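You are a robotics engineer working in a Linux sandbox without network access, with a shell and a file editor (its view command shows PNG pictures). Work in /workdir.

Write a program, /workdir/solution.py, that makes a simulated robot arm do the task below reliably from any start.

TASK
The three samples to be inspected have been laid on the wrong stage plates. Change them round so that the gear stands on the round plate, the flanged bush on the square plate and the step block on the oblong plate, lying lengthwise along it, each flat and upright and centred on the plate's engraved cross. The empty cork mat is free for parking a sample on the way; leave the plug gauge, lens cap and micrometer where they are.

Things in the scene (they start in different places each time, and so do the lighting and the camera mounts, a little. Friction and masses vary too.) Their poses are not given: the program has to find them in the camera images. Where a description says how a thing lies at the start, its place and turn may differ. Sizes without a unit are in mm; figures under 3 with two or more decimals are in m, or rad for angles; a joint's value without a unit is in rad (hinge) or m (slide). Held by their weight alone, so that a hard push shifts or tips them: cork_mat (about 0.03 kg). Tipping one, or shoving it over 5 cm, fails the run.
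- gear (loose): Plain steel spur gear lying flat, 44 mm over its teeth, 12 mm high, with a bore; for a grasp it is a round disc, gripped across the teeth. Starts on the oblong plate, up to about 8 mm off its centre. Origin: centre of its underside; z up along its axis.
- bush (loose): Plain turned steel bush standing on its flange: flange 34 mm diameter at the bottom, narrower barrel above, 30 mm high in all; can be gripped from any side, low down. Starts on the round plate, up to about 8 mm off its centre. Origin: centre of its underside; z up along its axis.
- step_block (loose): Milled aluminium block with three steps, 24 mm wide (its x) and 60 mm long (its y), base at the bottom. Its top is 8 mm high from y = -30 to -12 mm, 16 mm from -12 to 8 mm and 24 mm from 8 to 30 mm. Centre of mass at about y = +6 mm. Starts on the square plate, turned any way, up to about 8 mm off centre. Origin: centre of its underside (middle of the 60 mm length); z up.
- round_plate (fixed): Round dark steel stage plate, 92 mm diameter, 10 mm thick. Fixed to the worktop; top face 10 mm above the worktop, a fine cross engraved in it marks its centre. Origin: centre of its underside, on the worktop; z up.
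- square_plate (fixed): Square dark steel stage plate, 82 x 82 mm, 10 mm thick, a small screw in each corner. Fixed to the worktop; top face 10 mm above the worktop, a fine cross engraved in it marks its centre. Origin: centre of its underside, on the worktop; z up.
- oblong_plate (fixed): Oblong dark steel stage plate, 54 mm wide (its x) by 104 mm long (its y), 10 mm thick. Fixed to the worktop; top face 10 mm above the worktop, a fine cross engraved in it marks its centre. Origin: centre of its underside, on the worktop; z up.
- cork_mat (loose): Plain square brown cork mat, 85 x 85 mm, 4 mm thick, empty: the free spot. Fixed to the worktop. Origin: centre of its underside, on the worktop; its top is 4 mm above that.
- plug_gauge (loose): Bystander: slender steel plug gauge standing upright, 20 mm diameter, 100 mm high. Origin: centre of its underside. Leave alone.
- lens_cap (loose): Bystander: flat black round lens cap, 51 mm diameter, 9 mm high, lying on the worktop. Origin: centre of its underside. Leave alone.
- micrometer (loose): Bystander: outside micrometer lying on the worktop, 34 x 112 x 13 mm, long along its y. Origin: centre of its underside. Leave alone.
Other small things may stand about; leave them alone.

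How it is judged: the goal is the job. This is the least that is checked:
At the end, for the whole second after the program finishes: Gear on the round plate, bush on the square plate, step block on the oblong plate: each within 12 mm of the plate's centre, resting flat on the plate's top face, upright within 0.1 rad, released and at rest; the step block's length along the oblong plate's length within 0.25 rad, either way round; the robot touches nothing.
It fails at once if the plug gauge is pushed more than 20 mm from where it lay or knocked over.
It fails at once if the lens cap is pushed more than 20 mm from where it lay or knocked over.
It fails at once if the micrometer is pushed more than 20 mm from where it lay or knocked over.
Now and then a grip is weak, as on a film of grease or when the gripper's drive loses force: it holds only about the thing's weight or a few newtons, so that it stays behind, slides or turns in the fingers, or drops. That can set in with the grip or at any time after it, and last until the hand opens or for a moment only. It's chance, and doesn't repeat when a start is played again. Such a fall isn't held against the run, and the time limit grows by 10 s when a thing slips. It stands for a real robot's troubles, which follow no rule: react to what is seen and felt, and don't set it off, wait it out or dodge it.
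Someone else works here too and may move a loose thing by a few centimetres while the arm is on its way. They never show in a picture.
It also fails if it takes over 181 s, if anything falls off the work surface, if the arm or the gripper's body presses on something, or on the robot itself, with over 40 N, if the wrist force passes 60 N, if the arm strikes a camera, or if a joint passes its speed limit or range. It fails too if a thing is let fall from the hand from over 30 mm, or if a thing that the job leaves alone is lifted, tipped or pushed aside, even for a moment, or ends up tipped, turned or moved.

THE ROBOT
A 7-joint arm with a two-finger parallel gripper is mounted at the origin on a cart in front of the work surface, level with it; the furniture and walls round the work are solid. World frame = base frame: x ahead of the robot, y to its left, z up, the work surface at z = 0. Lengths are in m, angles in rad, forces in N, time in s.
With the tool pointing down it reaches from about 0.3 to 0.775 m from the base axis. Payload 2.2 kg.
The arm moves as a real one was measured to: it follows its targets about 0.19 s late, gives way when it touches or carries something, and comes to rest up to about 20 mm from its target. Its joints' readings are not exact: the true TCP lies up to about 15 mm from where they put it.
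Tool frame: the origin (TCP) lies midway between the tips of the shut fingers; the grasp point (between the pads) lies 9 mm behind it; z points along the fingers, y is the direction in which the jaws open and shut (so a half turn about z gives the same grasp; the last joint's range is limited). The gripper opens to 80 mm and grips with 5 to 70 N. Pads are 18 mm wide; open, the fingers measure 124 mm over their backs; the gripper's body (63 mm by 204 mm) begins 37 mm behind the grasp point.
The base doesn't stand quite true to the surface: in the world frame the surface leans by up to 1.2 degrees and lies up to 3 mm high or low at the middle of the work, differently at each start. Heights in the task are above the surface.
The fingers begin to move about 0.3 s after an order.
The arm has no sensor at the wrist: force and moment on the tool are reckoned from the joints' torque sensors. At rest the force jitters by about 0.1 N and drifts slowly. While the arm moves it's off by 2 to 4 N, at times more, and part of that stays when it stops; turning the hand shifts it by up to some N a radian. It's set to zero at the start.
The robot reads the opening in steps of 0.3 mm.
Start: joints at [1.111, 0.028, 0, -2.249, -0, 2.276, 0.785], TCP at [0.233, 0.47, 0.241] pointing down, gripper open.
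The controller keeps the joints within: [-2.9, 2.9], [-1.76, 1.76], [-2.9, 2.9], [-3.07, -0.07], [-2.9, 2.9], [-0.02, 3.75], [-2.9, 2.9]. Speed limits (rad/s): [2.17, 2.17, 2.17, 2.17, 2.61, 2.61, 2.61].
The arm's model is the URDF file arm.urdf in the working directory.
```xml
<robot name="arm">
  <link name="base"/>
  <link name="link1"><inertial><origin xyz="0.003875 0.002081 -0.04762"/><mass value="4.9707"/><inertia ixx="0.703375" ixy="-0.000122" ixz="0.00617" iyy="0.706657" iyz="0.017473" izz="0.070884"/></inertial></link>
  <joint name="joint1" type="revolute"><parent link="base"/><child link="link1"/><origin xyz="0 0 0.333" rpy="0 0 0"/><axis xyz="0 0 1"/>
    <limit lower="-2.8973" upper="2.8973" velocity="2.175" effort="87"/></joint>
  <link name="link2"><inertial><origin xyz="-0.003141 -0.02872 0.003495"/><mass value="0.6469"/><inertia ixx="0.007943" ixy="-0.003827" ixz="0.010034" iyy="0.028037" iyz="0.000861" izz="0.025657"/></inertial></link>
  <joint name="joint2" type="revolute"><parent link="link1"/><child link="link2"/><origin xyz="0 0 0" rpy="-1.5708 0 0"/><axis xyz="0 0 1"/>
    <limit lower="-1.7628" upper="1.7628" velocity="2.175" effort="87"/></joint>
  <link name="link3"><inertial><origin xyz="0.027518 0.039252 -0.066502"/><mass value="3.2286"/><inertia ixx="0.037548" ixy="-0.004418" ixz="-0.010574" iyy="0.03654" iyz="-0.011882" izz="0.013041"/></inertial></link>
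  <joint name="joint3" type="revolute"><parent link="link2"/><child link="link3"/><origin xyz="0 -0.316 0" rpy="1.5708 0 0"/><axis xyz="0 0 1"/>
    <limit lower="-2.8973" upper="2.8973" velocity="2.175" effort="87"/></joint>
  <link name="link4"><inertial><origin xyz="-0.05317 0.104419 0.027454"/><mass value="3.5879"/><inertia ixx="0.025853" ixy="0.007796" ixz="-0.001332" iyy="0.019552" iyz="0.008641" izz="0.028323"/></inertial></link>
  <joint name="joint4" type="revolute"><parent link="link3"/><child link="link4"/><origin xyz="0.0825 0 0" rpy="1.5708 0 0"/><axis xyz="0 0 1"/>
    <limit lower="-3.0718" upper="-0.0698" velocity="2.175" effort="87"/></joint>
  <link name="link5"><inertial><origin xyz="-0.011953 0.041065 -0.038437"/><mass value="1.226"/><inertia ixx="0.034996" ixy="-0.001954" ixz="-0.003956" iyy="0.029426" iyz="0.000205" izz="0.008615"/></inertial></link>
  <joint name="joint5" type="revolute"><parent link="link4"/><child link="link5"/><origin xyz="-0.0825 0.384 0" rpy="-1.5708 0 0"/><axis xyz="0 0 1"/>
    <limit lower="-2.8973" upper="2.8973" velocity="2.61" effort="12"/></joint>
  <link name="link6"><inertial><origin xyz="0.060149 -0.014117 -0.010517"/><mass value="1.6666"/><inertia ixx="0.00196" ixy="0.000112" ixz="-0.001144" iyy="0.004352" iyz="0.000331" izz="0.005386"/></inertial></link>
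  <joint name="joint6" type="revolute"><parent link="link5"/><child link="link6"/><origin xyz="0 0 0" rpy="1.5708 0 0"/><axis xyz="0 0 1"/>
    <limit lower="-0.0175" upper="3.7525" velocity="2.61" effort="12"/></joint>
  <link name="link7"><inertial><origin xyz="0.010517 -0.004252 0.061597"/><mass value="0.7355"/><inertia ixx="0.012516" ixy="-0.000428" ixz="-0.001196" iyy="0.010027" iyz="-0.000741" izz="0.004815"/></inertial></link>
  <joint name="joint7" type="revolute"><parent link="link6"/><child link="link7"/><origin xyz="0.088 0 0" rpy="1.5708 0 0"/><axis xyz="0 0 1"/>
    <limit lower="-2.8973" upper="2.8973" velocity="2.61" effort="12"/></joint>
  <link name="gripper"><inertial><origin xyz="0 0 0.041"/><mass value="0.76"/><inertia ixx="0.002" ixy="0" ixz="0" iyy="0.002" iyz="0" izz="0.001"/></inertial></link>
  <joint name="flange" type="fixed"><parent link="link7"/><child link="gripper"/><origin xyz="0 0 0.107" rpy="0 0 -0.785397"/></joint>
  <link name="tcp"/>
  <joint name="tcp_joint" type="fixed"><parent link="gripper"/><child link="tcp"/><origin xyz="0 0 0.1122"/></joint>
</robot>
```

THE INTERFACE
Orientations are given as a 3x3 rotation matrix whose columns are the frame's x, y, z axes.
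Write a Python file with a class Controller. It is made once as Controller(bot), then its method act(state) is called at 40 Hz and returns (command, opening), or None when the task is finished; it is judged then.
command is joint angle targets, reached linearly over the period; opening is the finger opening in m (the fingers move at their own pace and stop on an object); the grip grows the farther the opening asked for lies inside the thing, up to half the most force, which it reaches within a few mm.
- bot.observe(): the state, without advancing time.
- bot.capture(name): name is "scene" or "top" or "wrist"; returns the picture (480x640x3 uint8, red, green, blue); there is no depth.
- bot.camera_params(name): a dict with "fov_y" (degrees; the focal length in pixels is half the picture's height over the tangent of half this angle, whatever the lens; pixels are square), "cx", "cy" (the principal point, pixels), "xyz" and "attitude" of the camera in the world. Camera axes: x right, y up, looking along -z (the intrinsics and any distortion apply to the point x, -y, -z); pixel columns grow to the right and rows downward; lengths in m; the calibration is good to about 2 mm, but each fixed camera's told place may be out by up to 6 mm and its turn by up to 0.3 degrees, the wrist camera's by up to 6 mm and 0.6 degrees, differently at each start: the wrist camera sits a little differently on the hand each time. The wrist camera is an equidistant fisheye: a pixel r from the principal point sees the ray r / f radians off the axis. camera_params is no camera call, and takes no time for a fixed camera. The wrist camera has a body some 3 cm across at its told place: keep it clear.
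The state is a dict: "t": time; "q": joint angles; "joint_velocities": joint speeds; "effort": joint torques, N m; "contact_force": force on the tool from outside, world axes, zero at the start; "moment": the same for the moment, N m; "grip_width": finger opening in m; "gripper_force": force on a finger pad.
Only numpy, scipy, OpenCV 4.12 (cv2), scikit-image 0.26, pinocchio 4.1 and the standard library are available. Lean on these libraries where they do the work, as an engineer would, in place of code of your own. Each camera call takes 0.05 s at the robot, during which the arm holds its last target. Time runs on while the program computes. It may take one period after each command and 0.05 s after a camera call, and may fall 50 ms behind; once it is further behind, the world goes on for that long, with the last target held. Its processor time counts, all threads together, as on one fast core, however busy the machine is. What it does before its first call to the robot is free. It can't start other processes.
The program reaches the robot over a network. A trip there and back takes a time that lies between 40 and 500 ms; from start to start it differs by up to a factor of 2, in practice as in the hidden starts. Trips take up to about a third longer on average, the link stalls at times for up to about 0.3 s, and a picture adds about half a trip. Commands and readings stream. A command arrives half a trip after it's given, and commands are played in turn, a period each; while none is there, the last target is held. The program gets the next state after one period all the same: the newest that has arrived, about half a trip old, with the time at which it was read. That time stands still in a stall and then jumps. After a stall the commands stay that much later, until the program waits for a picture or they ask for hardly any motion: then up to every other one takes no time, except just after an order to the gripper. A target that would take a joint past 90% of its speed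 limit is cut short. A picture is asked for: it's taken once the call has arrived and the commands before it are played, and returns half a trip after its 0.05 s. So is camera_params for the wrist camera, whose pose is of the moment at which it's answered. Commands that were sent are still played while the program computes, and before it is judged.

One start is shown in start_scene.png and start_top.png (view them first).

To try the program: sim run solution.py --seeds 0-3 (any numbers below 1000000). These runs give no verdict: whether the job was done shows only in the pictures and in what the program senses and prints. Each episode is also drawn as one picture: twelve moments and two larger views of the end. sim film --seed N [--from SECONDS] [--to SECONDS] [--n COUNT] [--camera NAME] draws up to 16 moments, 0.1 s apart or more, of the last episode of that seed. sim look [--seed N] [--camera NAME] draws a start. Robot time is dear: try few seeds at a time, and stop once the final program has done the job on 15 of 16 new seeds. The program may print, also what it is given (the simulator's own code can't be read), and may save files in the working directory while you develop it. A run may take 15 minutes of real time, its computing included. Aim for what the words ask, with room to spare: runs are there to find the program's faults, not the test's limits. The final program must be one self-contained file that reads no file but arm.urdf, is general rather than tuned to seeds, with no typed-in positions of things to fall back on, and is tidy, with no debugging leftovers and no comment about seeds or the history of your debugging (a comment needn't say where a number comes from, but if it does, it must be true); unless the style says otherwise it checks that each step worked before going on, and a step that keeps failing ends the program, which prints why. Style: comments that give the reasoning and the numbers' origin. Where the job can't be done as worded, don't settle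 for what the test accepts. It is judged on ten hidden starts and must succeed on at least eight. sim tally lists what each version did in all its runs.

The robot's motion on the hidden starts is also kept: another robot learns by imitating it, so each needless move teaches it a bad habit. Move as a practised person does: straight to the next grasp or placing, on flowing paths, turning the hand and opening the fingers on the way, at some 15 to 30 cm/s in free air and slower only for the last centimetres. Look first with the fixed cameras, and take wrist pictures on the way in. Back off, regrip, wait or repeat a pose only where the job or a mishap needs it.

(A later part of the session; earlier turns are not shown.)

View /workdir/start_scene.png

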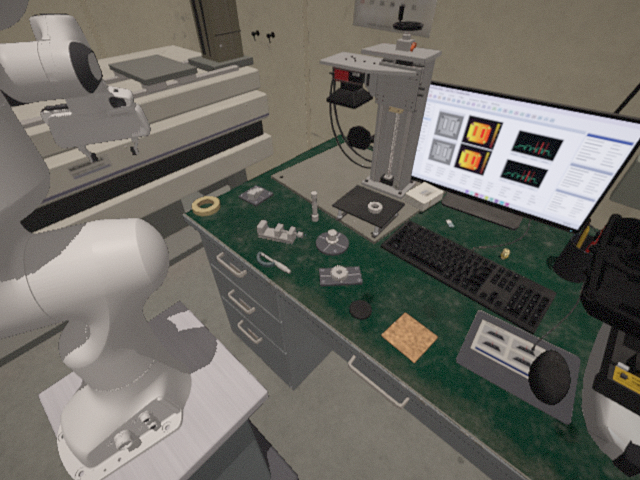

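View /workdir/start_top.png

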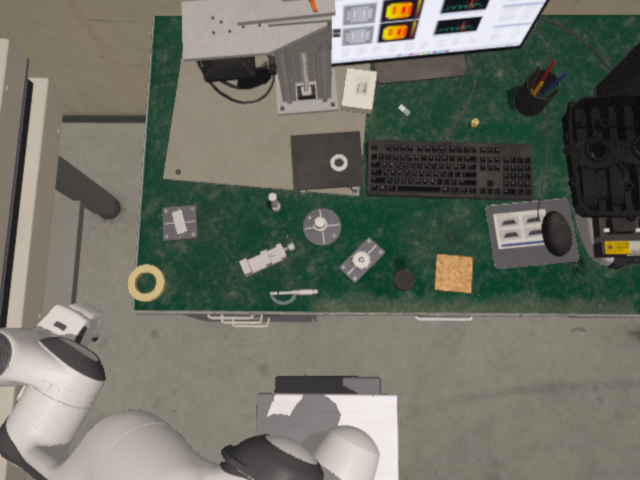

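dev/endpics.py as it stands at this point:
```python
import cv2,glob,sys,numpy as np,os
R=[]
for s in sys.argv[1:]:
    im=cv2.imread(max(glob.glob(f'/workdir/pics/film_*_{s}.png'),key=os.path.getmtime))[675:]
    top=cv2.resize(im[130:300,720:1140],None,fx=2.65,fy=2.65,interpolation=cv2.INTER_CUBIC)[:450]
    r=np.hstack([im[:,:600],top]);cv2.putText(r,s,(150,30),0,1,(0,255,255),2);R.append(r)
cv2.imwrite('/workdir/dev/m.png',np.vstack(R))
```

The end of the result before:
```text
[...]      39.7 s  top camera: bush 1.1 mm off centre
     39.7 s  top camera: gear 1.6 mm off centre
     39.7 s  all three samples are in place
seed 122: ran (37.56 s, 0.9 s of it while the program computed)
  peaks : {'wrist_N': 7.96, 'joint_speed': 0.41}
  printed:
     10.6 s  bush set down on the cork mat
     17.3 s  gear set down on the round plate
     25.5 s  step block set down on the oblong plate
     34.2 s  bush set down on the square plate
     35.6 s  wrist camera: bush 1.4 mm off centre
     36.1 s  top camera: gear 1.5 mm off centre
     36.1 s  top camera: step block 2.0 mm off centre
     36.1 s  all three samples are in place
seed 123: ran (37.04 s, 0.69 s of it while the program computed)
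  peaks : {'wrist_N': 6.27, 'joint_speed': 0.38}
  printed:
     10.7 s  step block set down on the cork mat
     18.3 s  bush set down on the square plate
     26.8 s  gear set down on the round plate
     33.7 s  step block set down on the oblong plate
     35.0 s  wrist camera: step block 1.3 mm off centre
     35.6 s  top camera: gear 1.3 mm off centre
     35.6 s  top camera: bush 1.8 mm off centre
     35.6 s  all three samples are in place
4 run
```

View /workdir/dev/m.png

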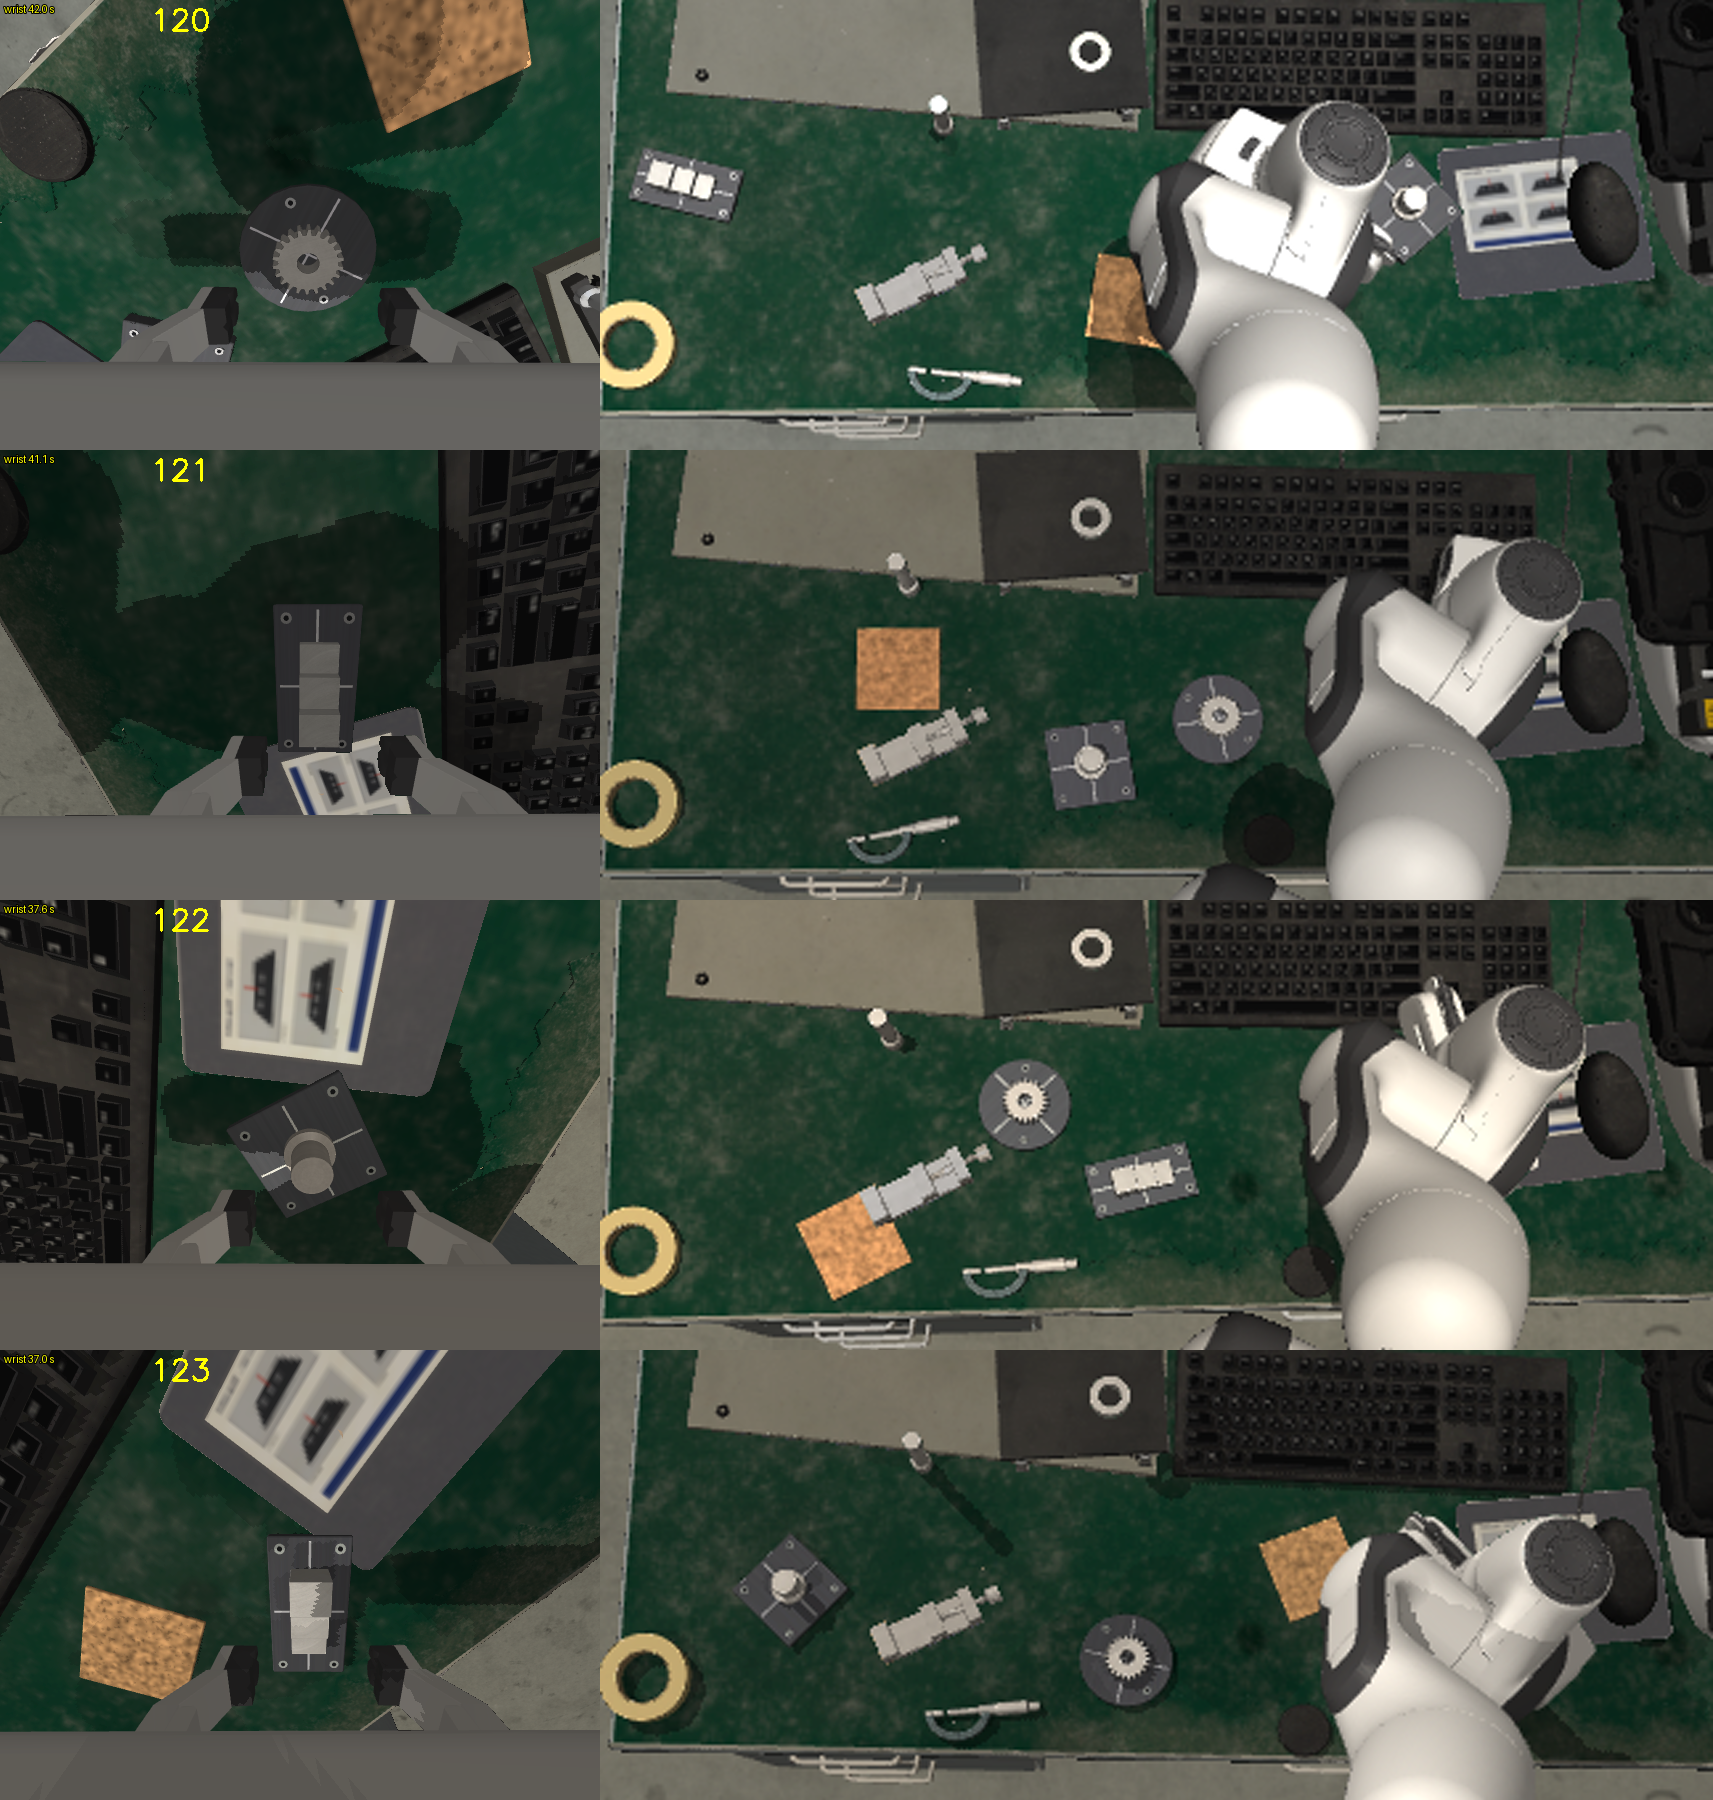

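```bash
cd /workdir; sim run solution.py --seeds 124-127 2>&1 | sed 's/(forces smoothed.*limit)//' | grep -v drawn; python dev/endpics.py 124 125 126 127
```

View /workdir/dev/m.png

```text
seed 124: ran (34.06 s, 0.53 s of it while the program computed)
  peaks : {'wrist_N': 7.4, 'joint_speed': 0.46}
  printed:
      8.9 s  bush set down on the cork mat
     15.4 s  gear set down on the round plate
     23.7 s  step block set down on the oblong plate
     30.9 s  bush set down on the square plate
     32.2 s  wrist camera: bush 1.5 mm off centre
     32.6 s  top camera: step block 2.3 mm off centre
     32.6 s  top camera: gear 1.4 mm off centre
     32.6 s  all three samples are in place
seed 125: ran (36.73 s, 0.52 s of it while the program computed)
  peaks : {'wrist_N': 3.93, 'joint_speed': 0.47}
  printed:
     10.9 s  bush set down on the cork mat
     18.2 s  gear set down on the round plate
     27.1 s  step block set down on the oblong plate
     33.5 s  bush set down on the square plate
     34.7 s  wrist camera: bush 1.6 mm off centre
     35.3 s  top camera: gear 1.5 mm off centre
     35.3 s  top camera: step block 1.8 mm off centre
     35.3 s  all three samples are in place
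seed 126: ran (39.51 s, 0.82 s of it while the program computed)
  peaks : {'wrist_N': 6.62, 'joint_speed': 0.43}
  printed:
     12.1 s  step block set down on the cork mat
     20.1 s  bush set down on the square plate
     28.1 s  gear set down on the round plate
     36.0 s  step block set down on the oblong plate
     37.3 s  wrist camera: step block 2.0 mm off centre
     38.0 s  top camera: bush 1.9 mm off centre
     38.0 s  top camera: gear 1.4 mm off centre
     38.0 s  all three samples are in place
seed 127: ran (37.46 s, 0.63 s of it while the program computed)
  peaks : {'wrist_N': 5.37, 'joint_speed': 0.53}
  printed:
     11.3 s  bush set down on the cork mat
     18.8 s  gear set down on the round plate
     26.8 s  step block set down on the oblong plate
     33.5 s  bush set down on the square plate
     34.8 s  wrist camera: bush 1.3 mm off centre
     35.4 s  top camera: gear 1.2 mm off centre
     35.9 s  scene camera: step block 1.8 mm off centre
     35.9 s  all three samples are in place
4 run
```

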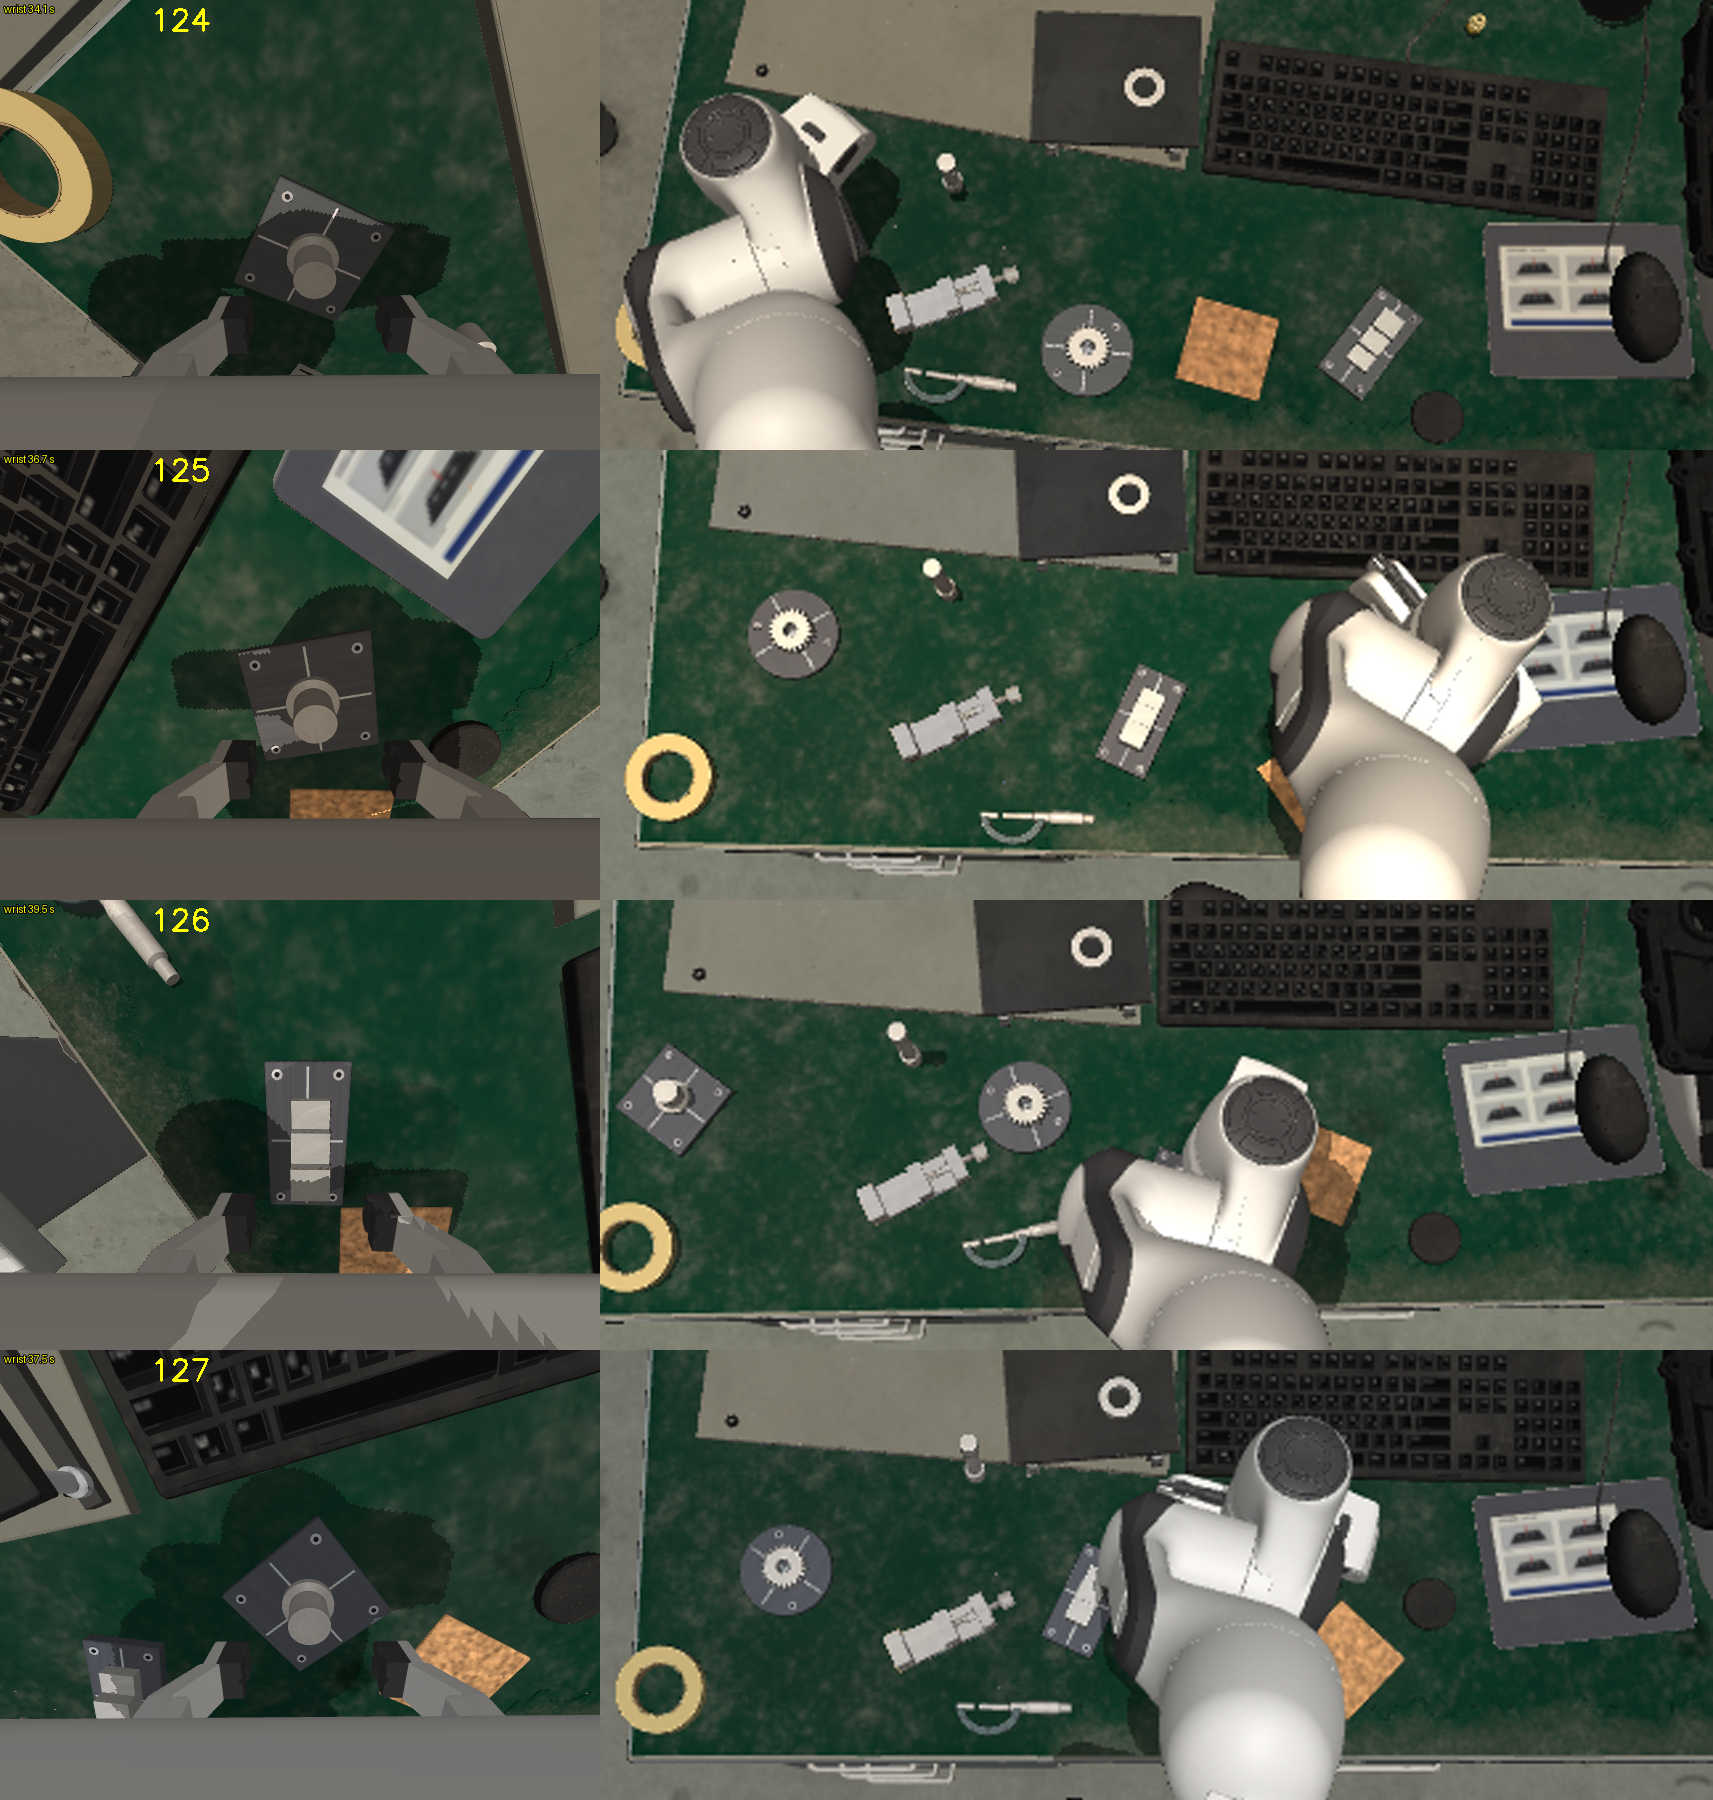

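```bash
cd /workdir; sim run solution.py --seeds 128-131 2>&1 | sed 's/(forces smoothed.*limit)//' | grep -v drawn; python dev/endpics.py 128 129 130 131
```

View /workdir/dev/m.png

```text
seed 128: ran (41.14 s, 1.22 s of it while the program computed)
  peaks : {'wrist_N': 6.04, 'joint_speed': 0.38}
  printed:
      8.5 s  gear set down on the cork mat
     11.2 s  looking for the step block
     20.6 s  step block set down on the oblong plate
     27.5 s  bush set down on the square plate
     32.0 s  the gear slipped out of the fingers
     38.1 s  gear set down on the round plate
     39.3 s  wrist camera: gear 1.3 mm off centre
     39.7 s  top camera: step block 5.0 mm off centre
     39.7 s  top camera: bush 1.5 mm off centre
     39.7 s  all three samples are in place
seed 129: ran (37.47 s, 0.62 s of it while the program computed)
  peaks : {'wrist_N': 6.91, 'joint_speed': 0.5}
  printed:
      9.5 s  bush set down on the cork mat
     16.8 s  gear set down on the round plate
     26.3 s  step block set down on the oblong plate
     34.2 s  bush set down on the square plate
     35.4 s  wrist camera: bush 1.1 mm off centre
     35.9 s  top camera: step block 4.5 mm off centre
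     35.9 s  top camera: gear 1.9 mm off centre
     35.9 s  all three samples are in place
seed 130: ran (37.04 s, 0.6 s of it while the program computed)
  peaks : {'wrist_N': 5.77, 'joint_speed': 0.37}
  printed:
     10.1 s  gear set down on the cork mat
     19.2 s  step block set down on the oblong plate
     26.6 s  bush set down on the square plate
     33.2 s  gear set down on the round plate
     34.5 s  wrist camera: gear 1.4 mm off centre
     35.0 s  top camera: step block 2.5 mm off centre
     35.6 s  scene camera: bush 2.1 mm off centre
     35.6 s  all three samples are in place
seed 131: ran (35.6 s, 0.7 s of it while the program computed)
  peaks : {'wrist_N': 5.16, 'joint_speed': 0.62}
  printed:
      9.6 s  bush set down on the cork mat
     16.7 s  gear set down on the round plate
     25.3 s  step block set down on the oblong plate
     32.6 s  bush set down on the square plate
     33.7 s  wrist camera: bush 1.4 mm off centre
     34.2 s  top camera: gear 1.4 mm off centre
     34.2 s  top camera: step block 4.1 mm off centre
     34.2 s  all three samples are in place
4 run
```

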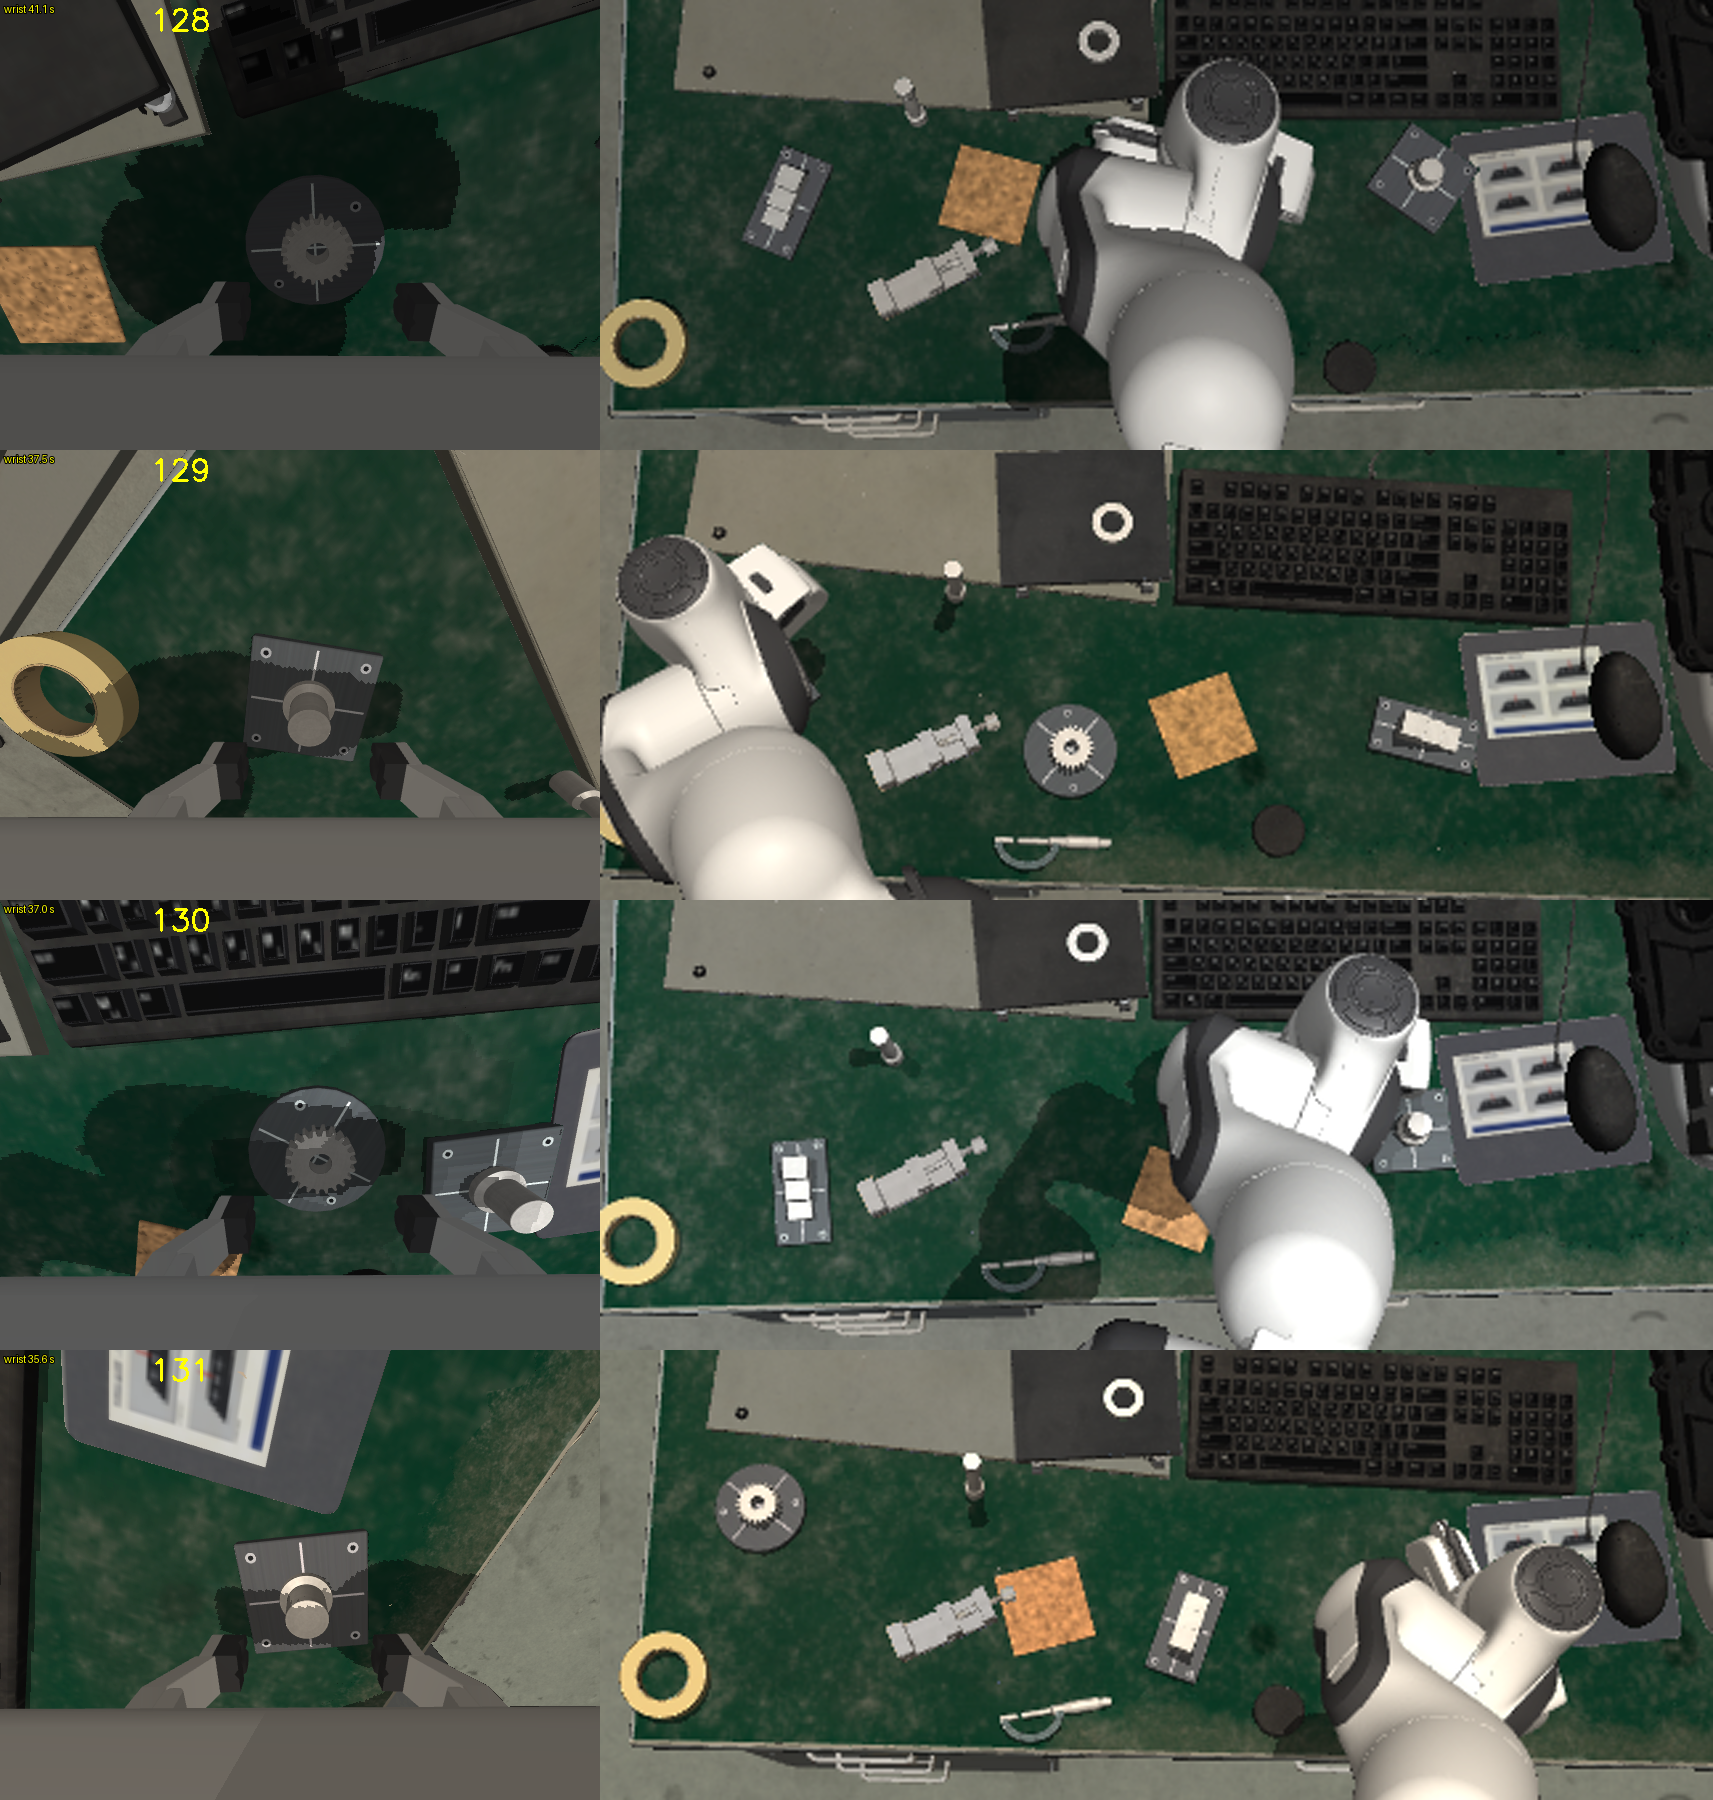

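```bash
cd /workdir; sim film --seed 128 --from 10.6 --to 14.5 --n 4 --camera wrist; sim run solution.py --seeds 132-135 2>&1 | sed 's/(forces smoothed.*limit)//' | grep -v drawn; python dev/endpics.py 132 133 134 135; sim tally | tail -n 7; md5sum solution.py; ls pics | grep part
```

View /workdir/dev/m.png

View /workdir/pics/part_6_128.png

```text
picture: /workdir/pics/part_6_128.png
seed 132: ran (39.31 s, 0.85 s of it while the program computed)
  peaks : {'wrist_N': 6.29, 'joint_speed': 0.51}
  printed:
     10.5 s  step block set down on the cork mat
     20.1 s  bush set down on the square plate
     27.9 s  gear set down on the round plate
     35.8 s  step block set down on the oblong plate
     37.1 s  wrist camera: step block 1.6 mm off centre
     37.8 s  top camera: bush 1.6 mm off centre
     37.8 s  top camera: gear 2.5 mm off centre
     37.8 s  all three samples are in place
seed 133: ran (44.64 s, 0.9 s of it while the program computed)
  peaks : {'wrist_N': 6.44, 'joint_speed': 0.46}
  printed:
     12.2 s  step block set down on the cork mat
     16.7 s  the bush slipped out of the fingers
     23.1 s  bush set down on the square plate
     29.3 s  gear set down on the round plate
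     34.0 s  the step block slipped out of the fingers
     41.0 s  step block set down on the oblong plate
     42.2 s  wrist camera: step block 1.9 mm off centre
     42.7 s  top camera: bush 1.6 mm off centre
     43.2 s  scene camera: gear 1.9 mm off centre
     43.2 s  all three samples are in place
seed 134: ran (38.73 s, 0.67 s of it while the program computed)
  peaks : {'wrist_N': 7.94, 'joint_speed': 0.61}
  printed:
      9.8 s  gear set down on the cork mat
     18.0 s  step block set down on the oblong plate
     27.0 s  bush set down on the square plate
     34.9 s  gear set down on the round plate
     36.7 s  wrist camera: gear 0.9 mm off centre
     37.2 s  top camera: step block 1.8 mm off centre
     37.2 s  top camera: bush 0.8 mm off centre
     37.2 s  all three samples are in place
seed 135: ran (41.21 s, 0.68 s of it while the program computed)
  peaks : {'wrist_N': 5.26, 'joint_speed': 0.48}
  printed:
     12.5 s  gear set down on the cork mat
     20.7 s  step block set down on the oblong plate
     28.2 s  bush set down on the square plate
     37.8 s  gear set down on the round plate
     39.1 s  wrist camera: gear 2.2 mm off centre
     39.7 s  top camera: bush 1.9 mm off centre
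     39.7 s  all three samples are in place
4 run
version 15, dev/h_tip.py: 1 runs, on seeds 17; peak wrist force 7 N, highest fall 28 mm, largest shift of a thing to be left alone 4 mm
version 16, solution.py: 4 runs, on seeds 100-103; peak wrist force 8 N, highest fall 12 mm, largest shift of a thing to be left alone 4 mm
version 17, dev/still.py: 1 runs, on seeds 21; peak wrist force 0 N, highest fall 0 mm, largest shift of a thing to be left alone 4 mm
version 18, dev/h_drop2.py: 2 runs, on seeds 23,25; peak wrist force 37 N, highest fall 19 mm, largest shift of a thing to be left alone 4 mm
version 19, solution.py: 8 runs, on seeds 104-111; peak wrist force 19 N, highest fall 1 mm, largest shift of a thing to be left alone 4 mm
version 20, solution.py: 8 runs, on seeds 112-119; peak wrist force 9 N, highest fall 0 mm, largest shift of a thing to be left alone 4 mm
version 21, solution.py as it stands: 16 runs, on seeds 120-135; peak wrist force 9 N, highest fall 0 mm, largest shift of a thing to be left alone 4 mm
7b2854a959df496b456e72cc2a7c8ded  solution.py
part_0_1.png
part_1_12.png
part_2_16.png
part_3_21.png
part_4_102.png
part_5_110.png
part_6_128.png
```

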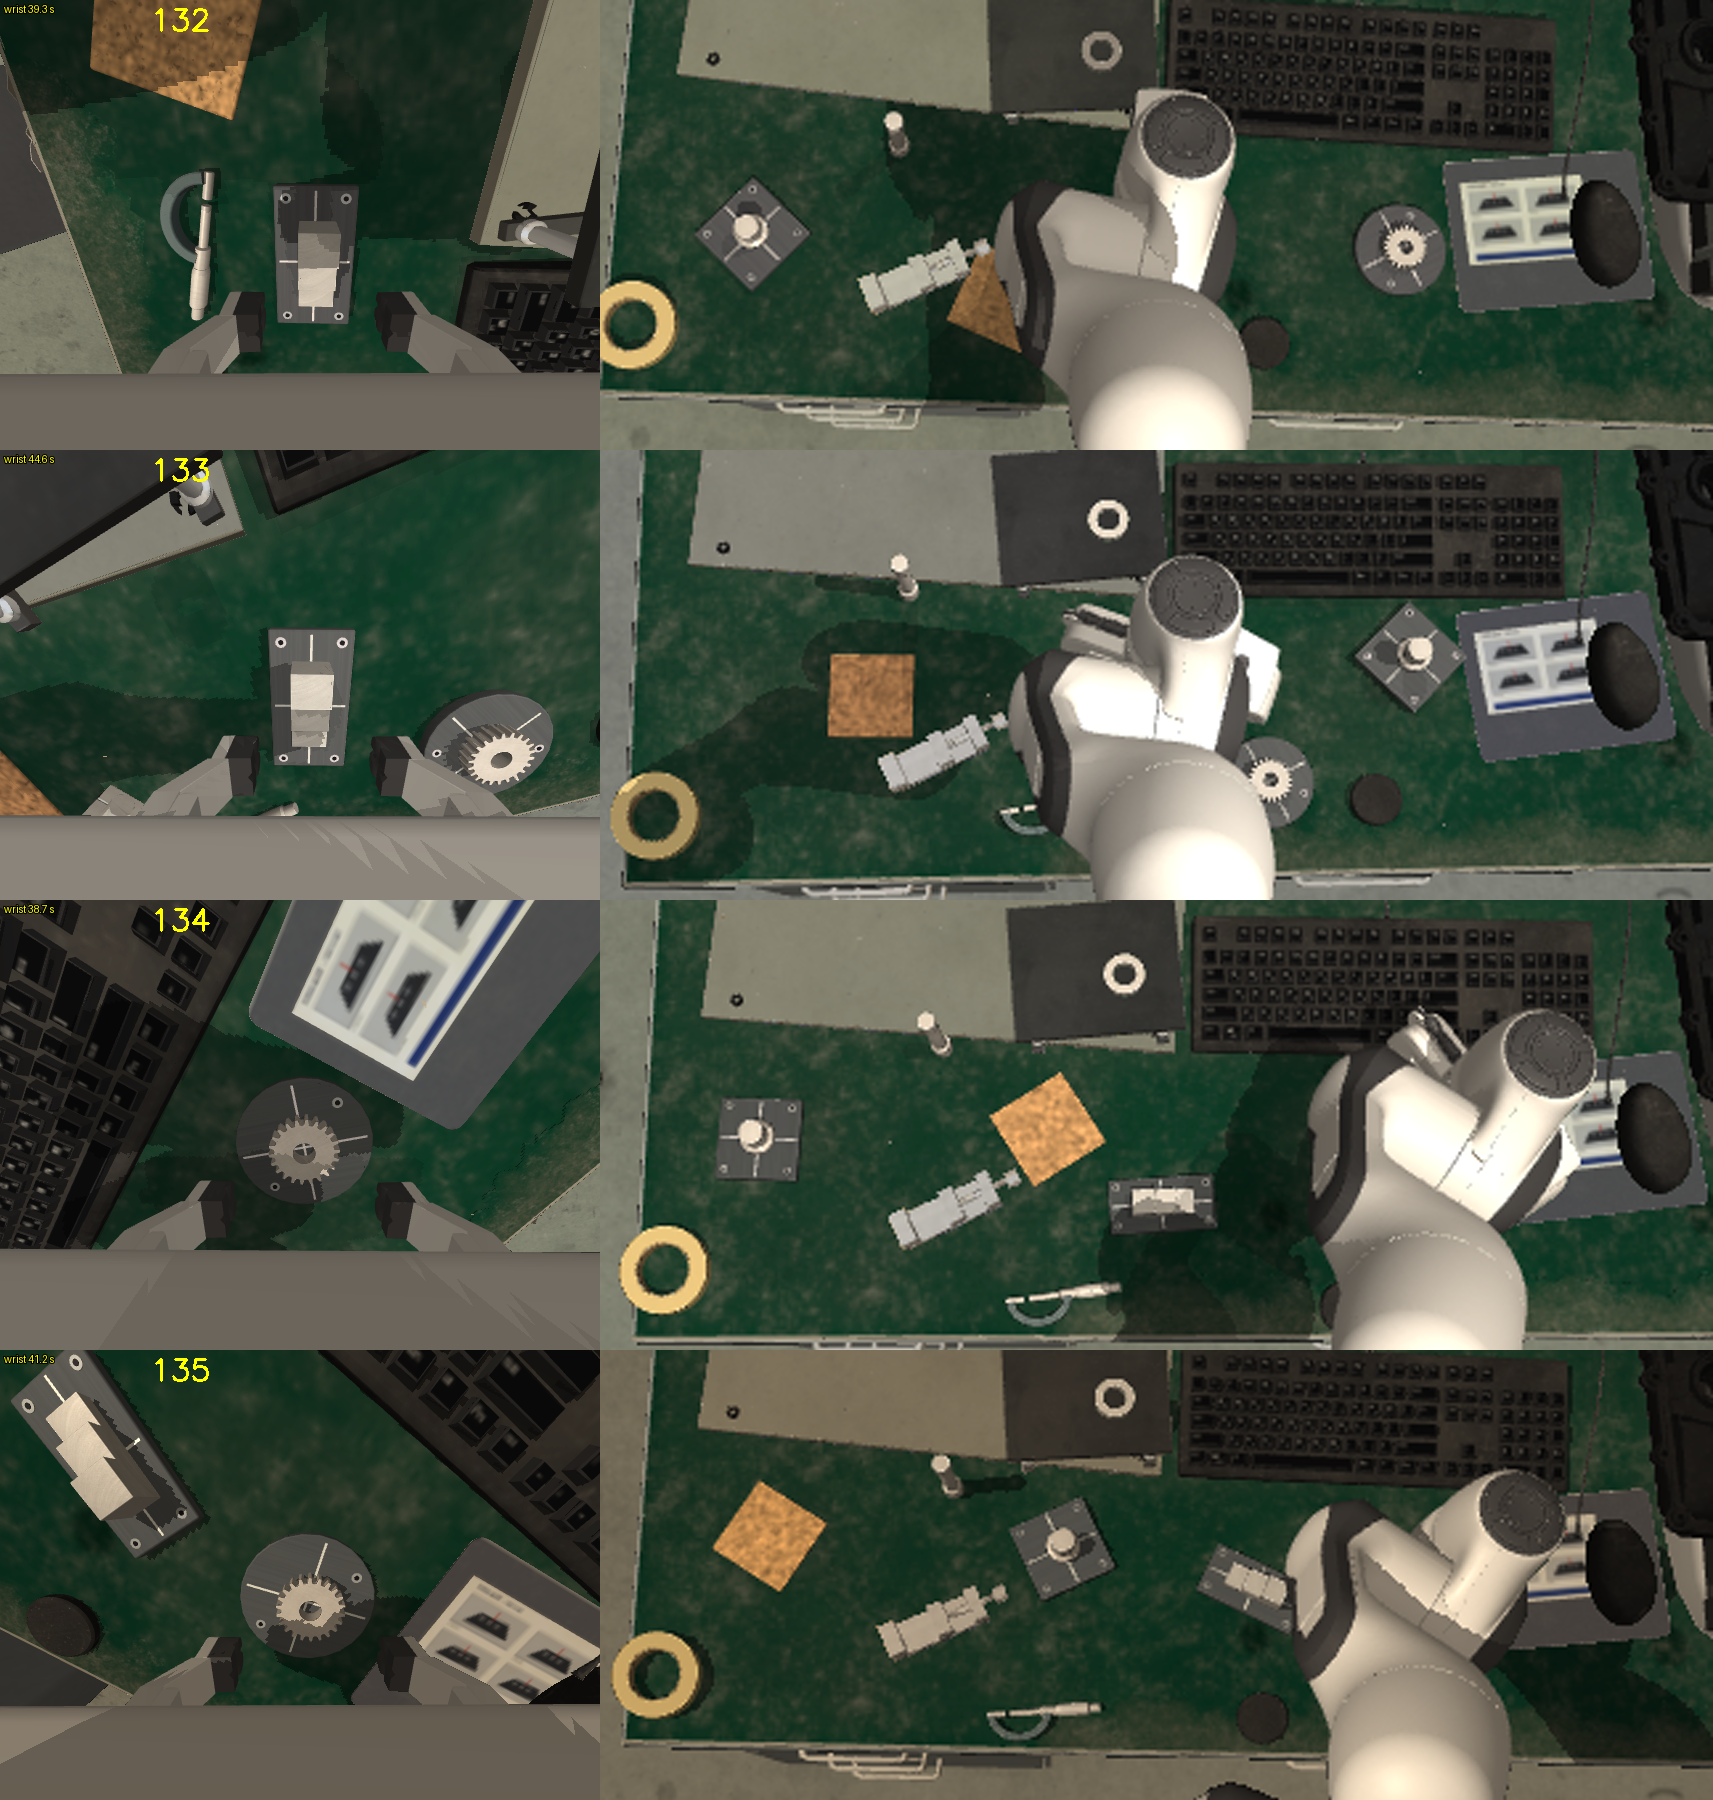

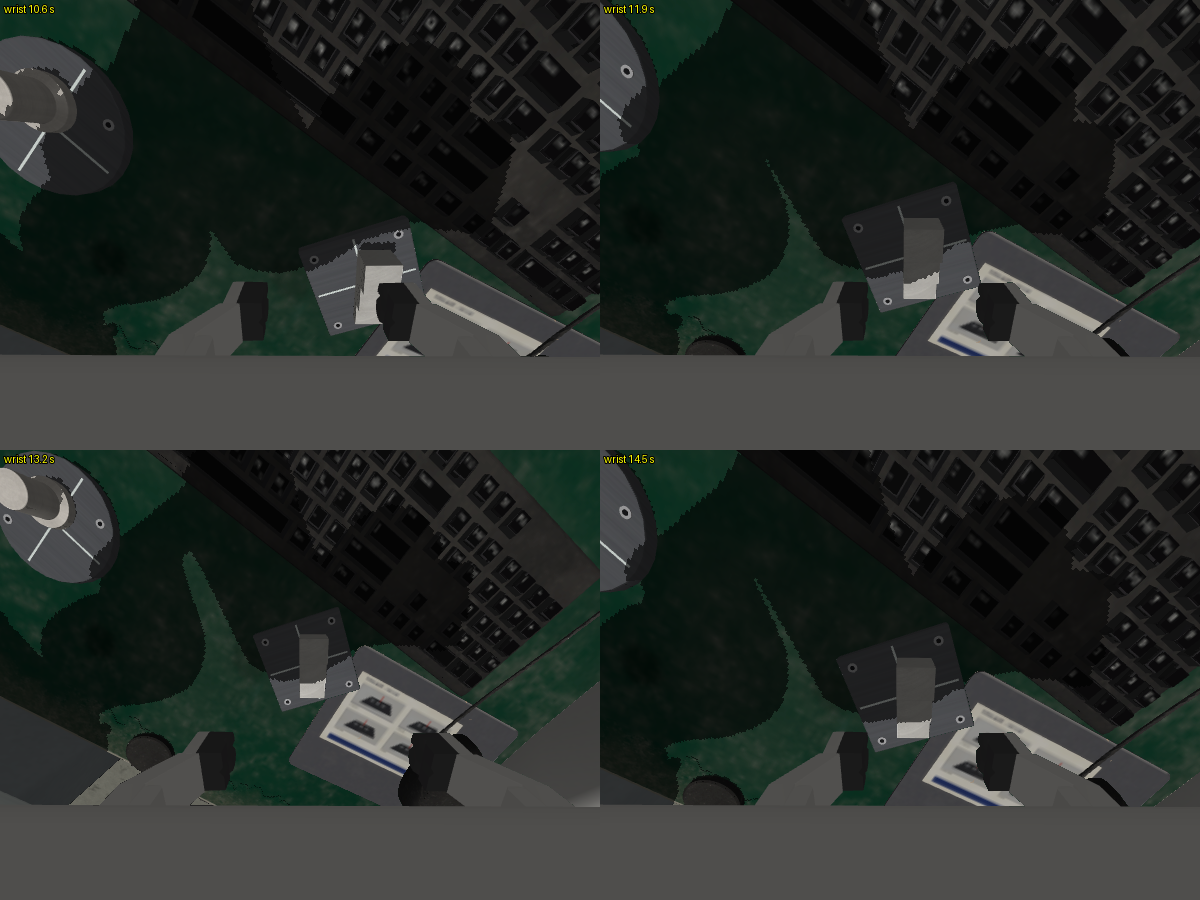

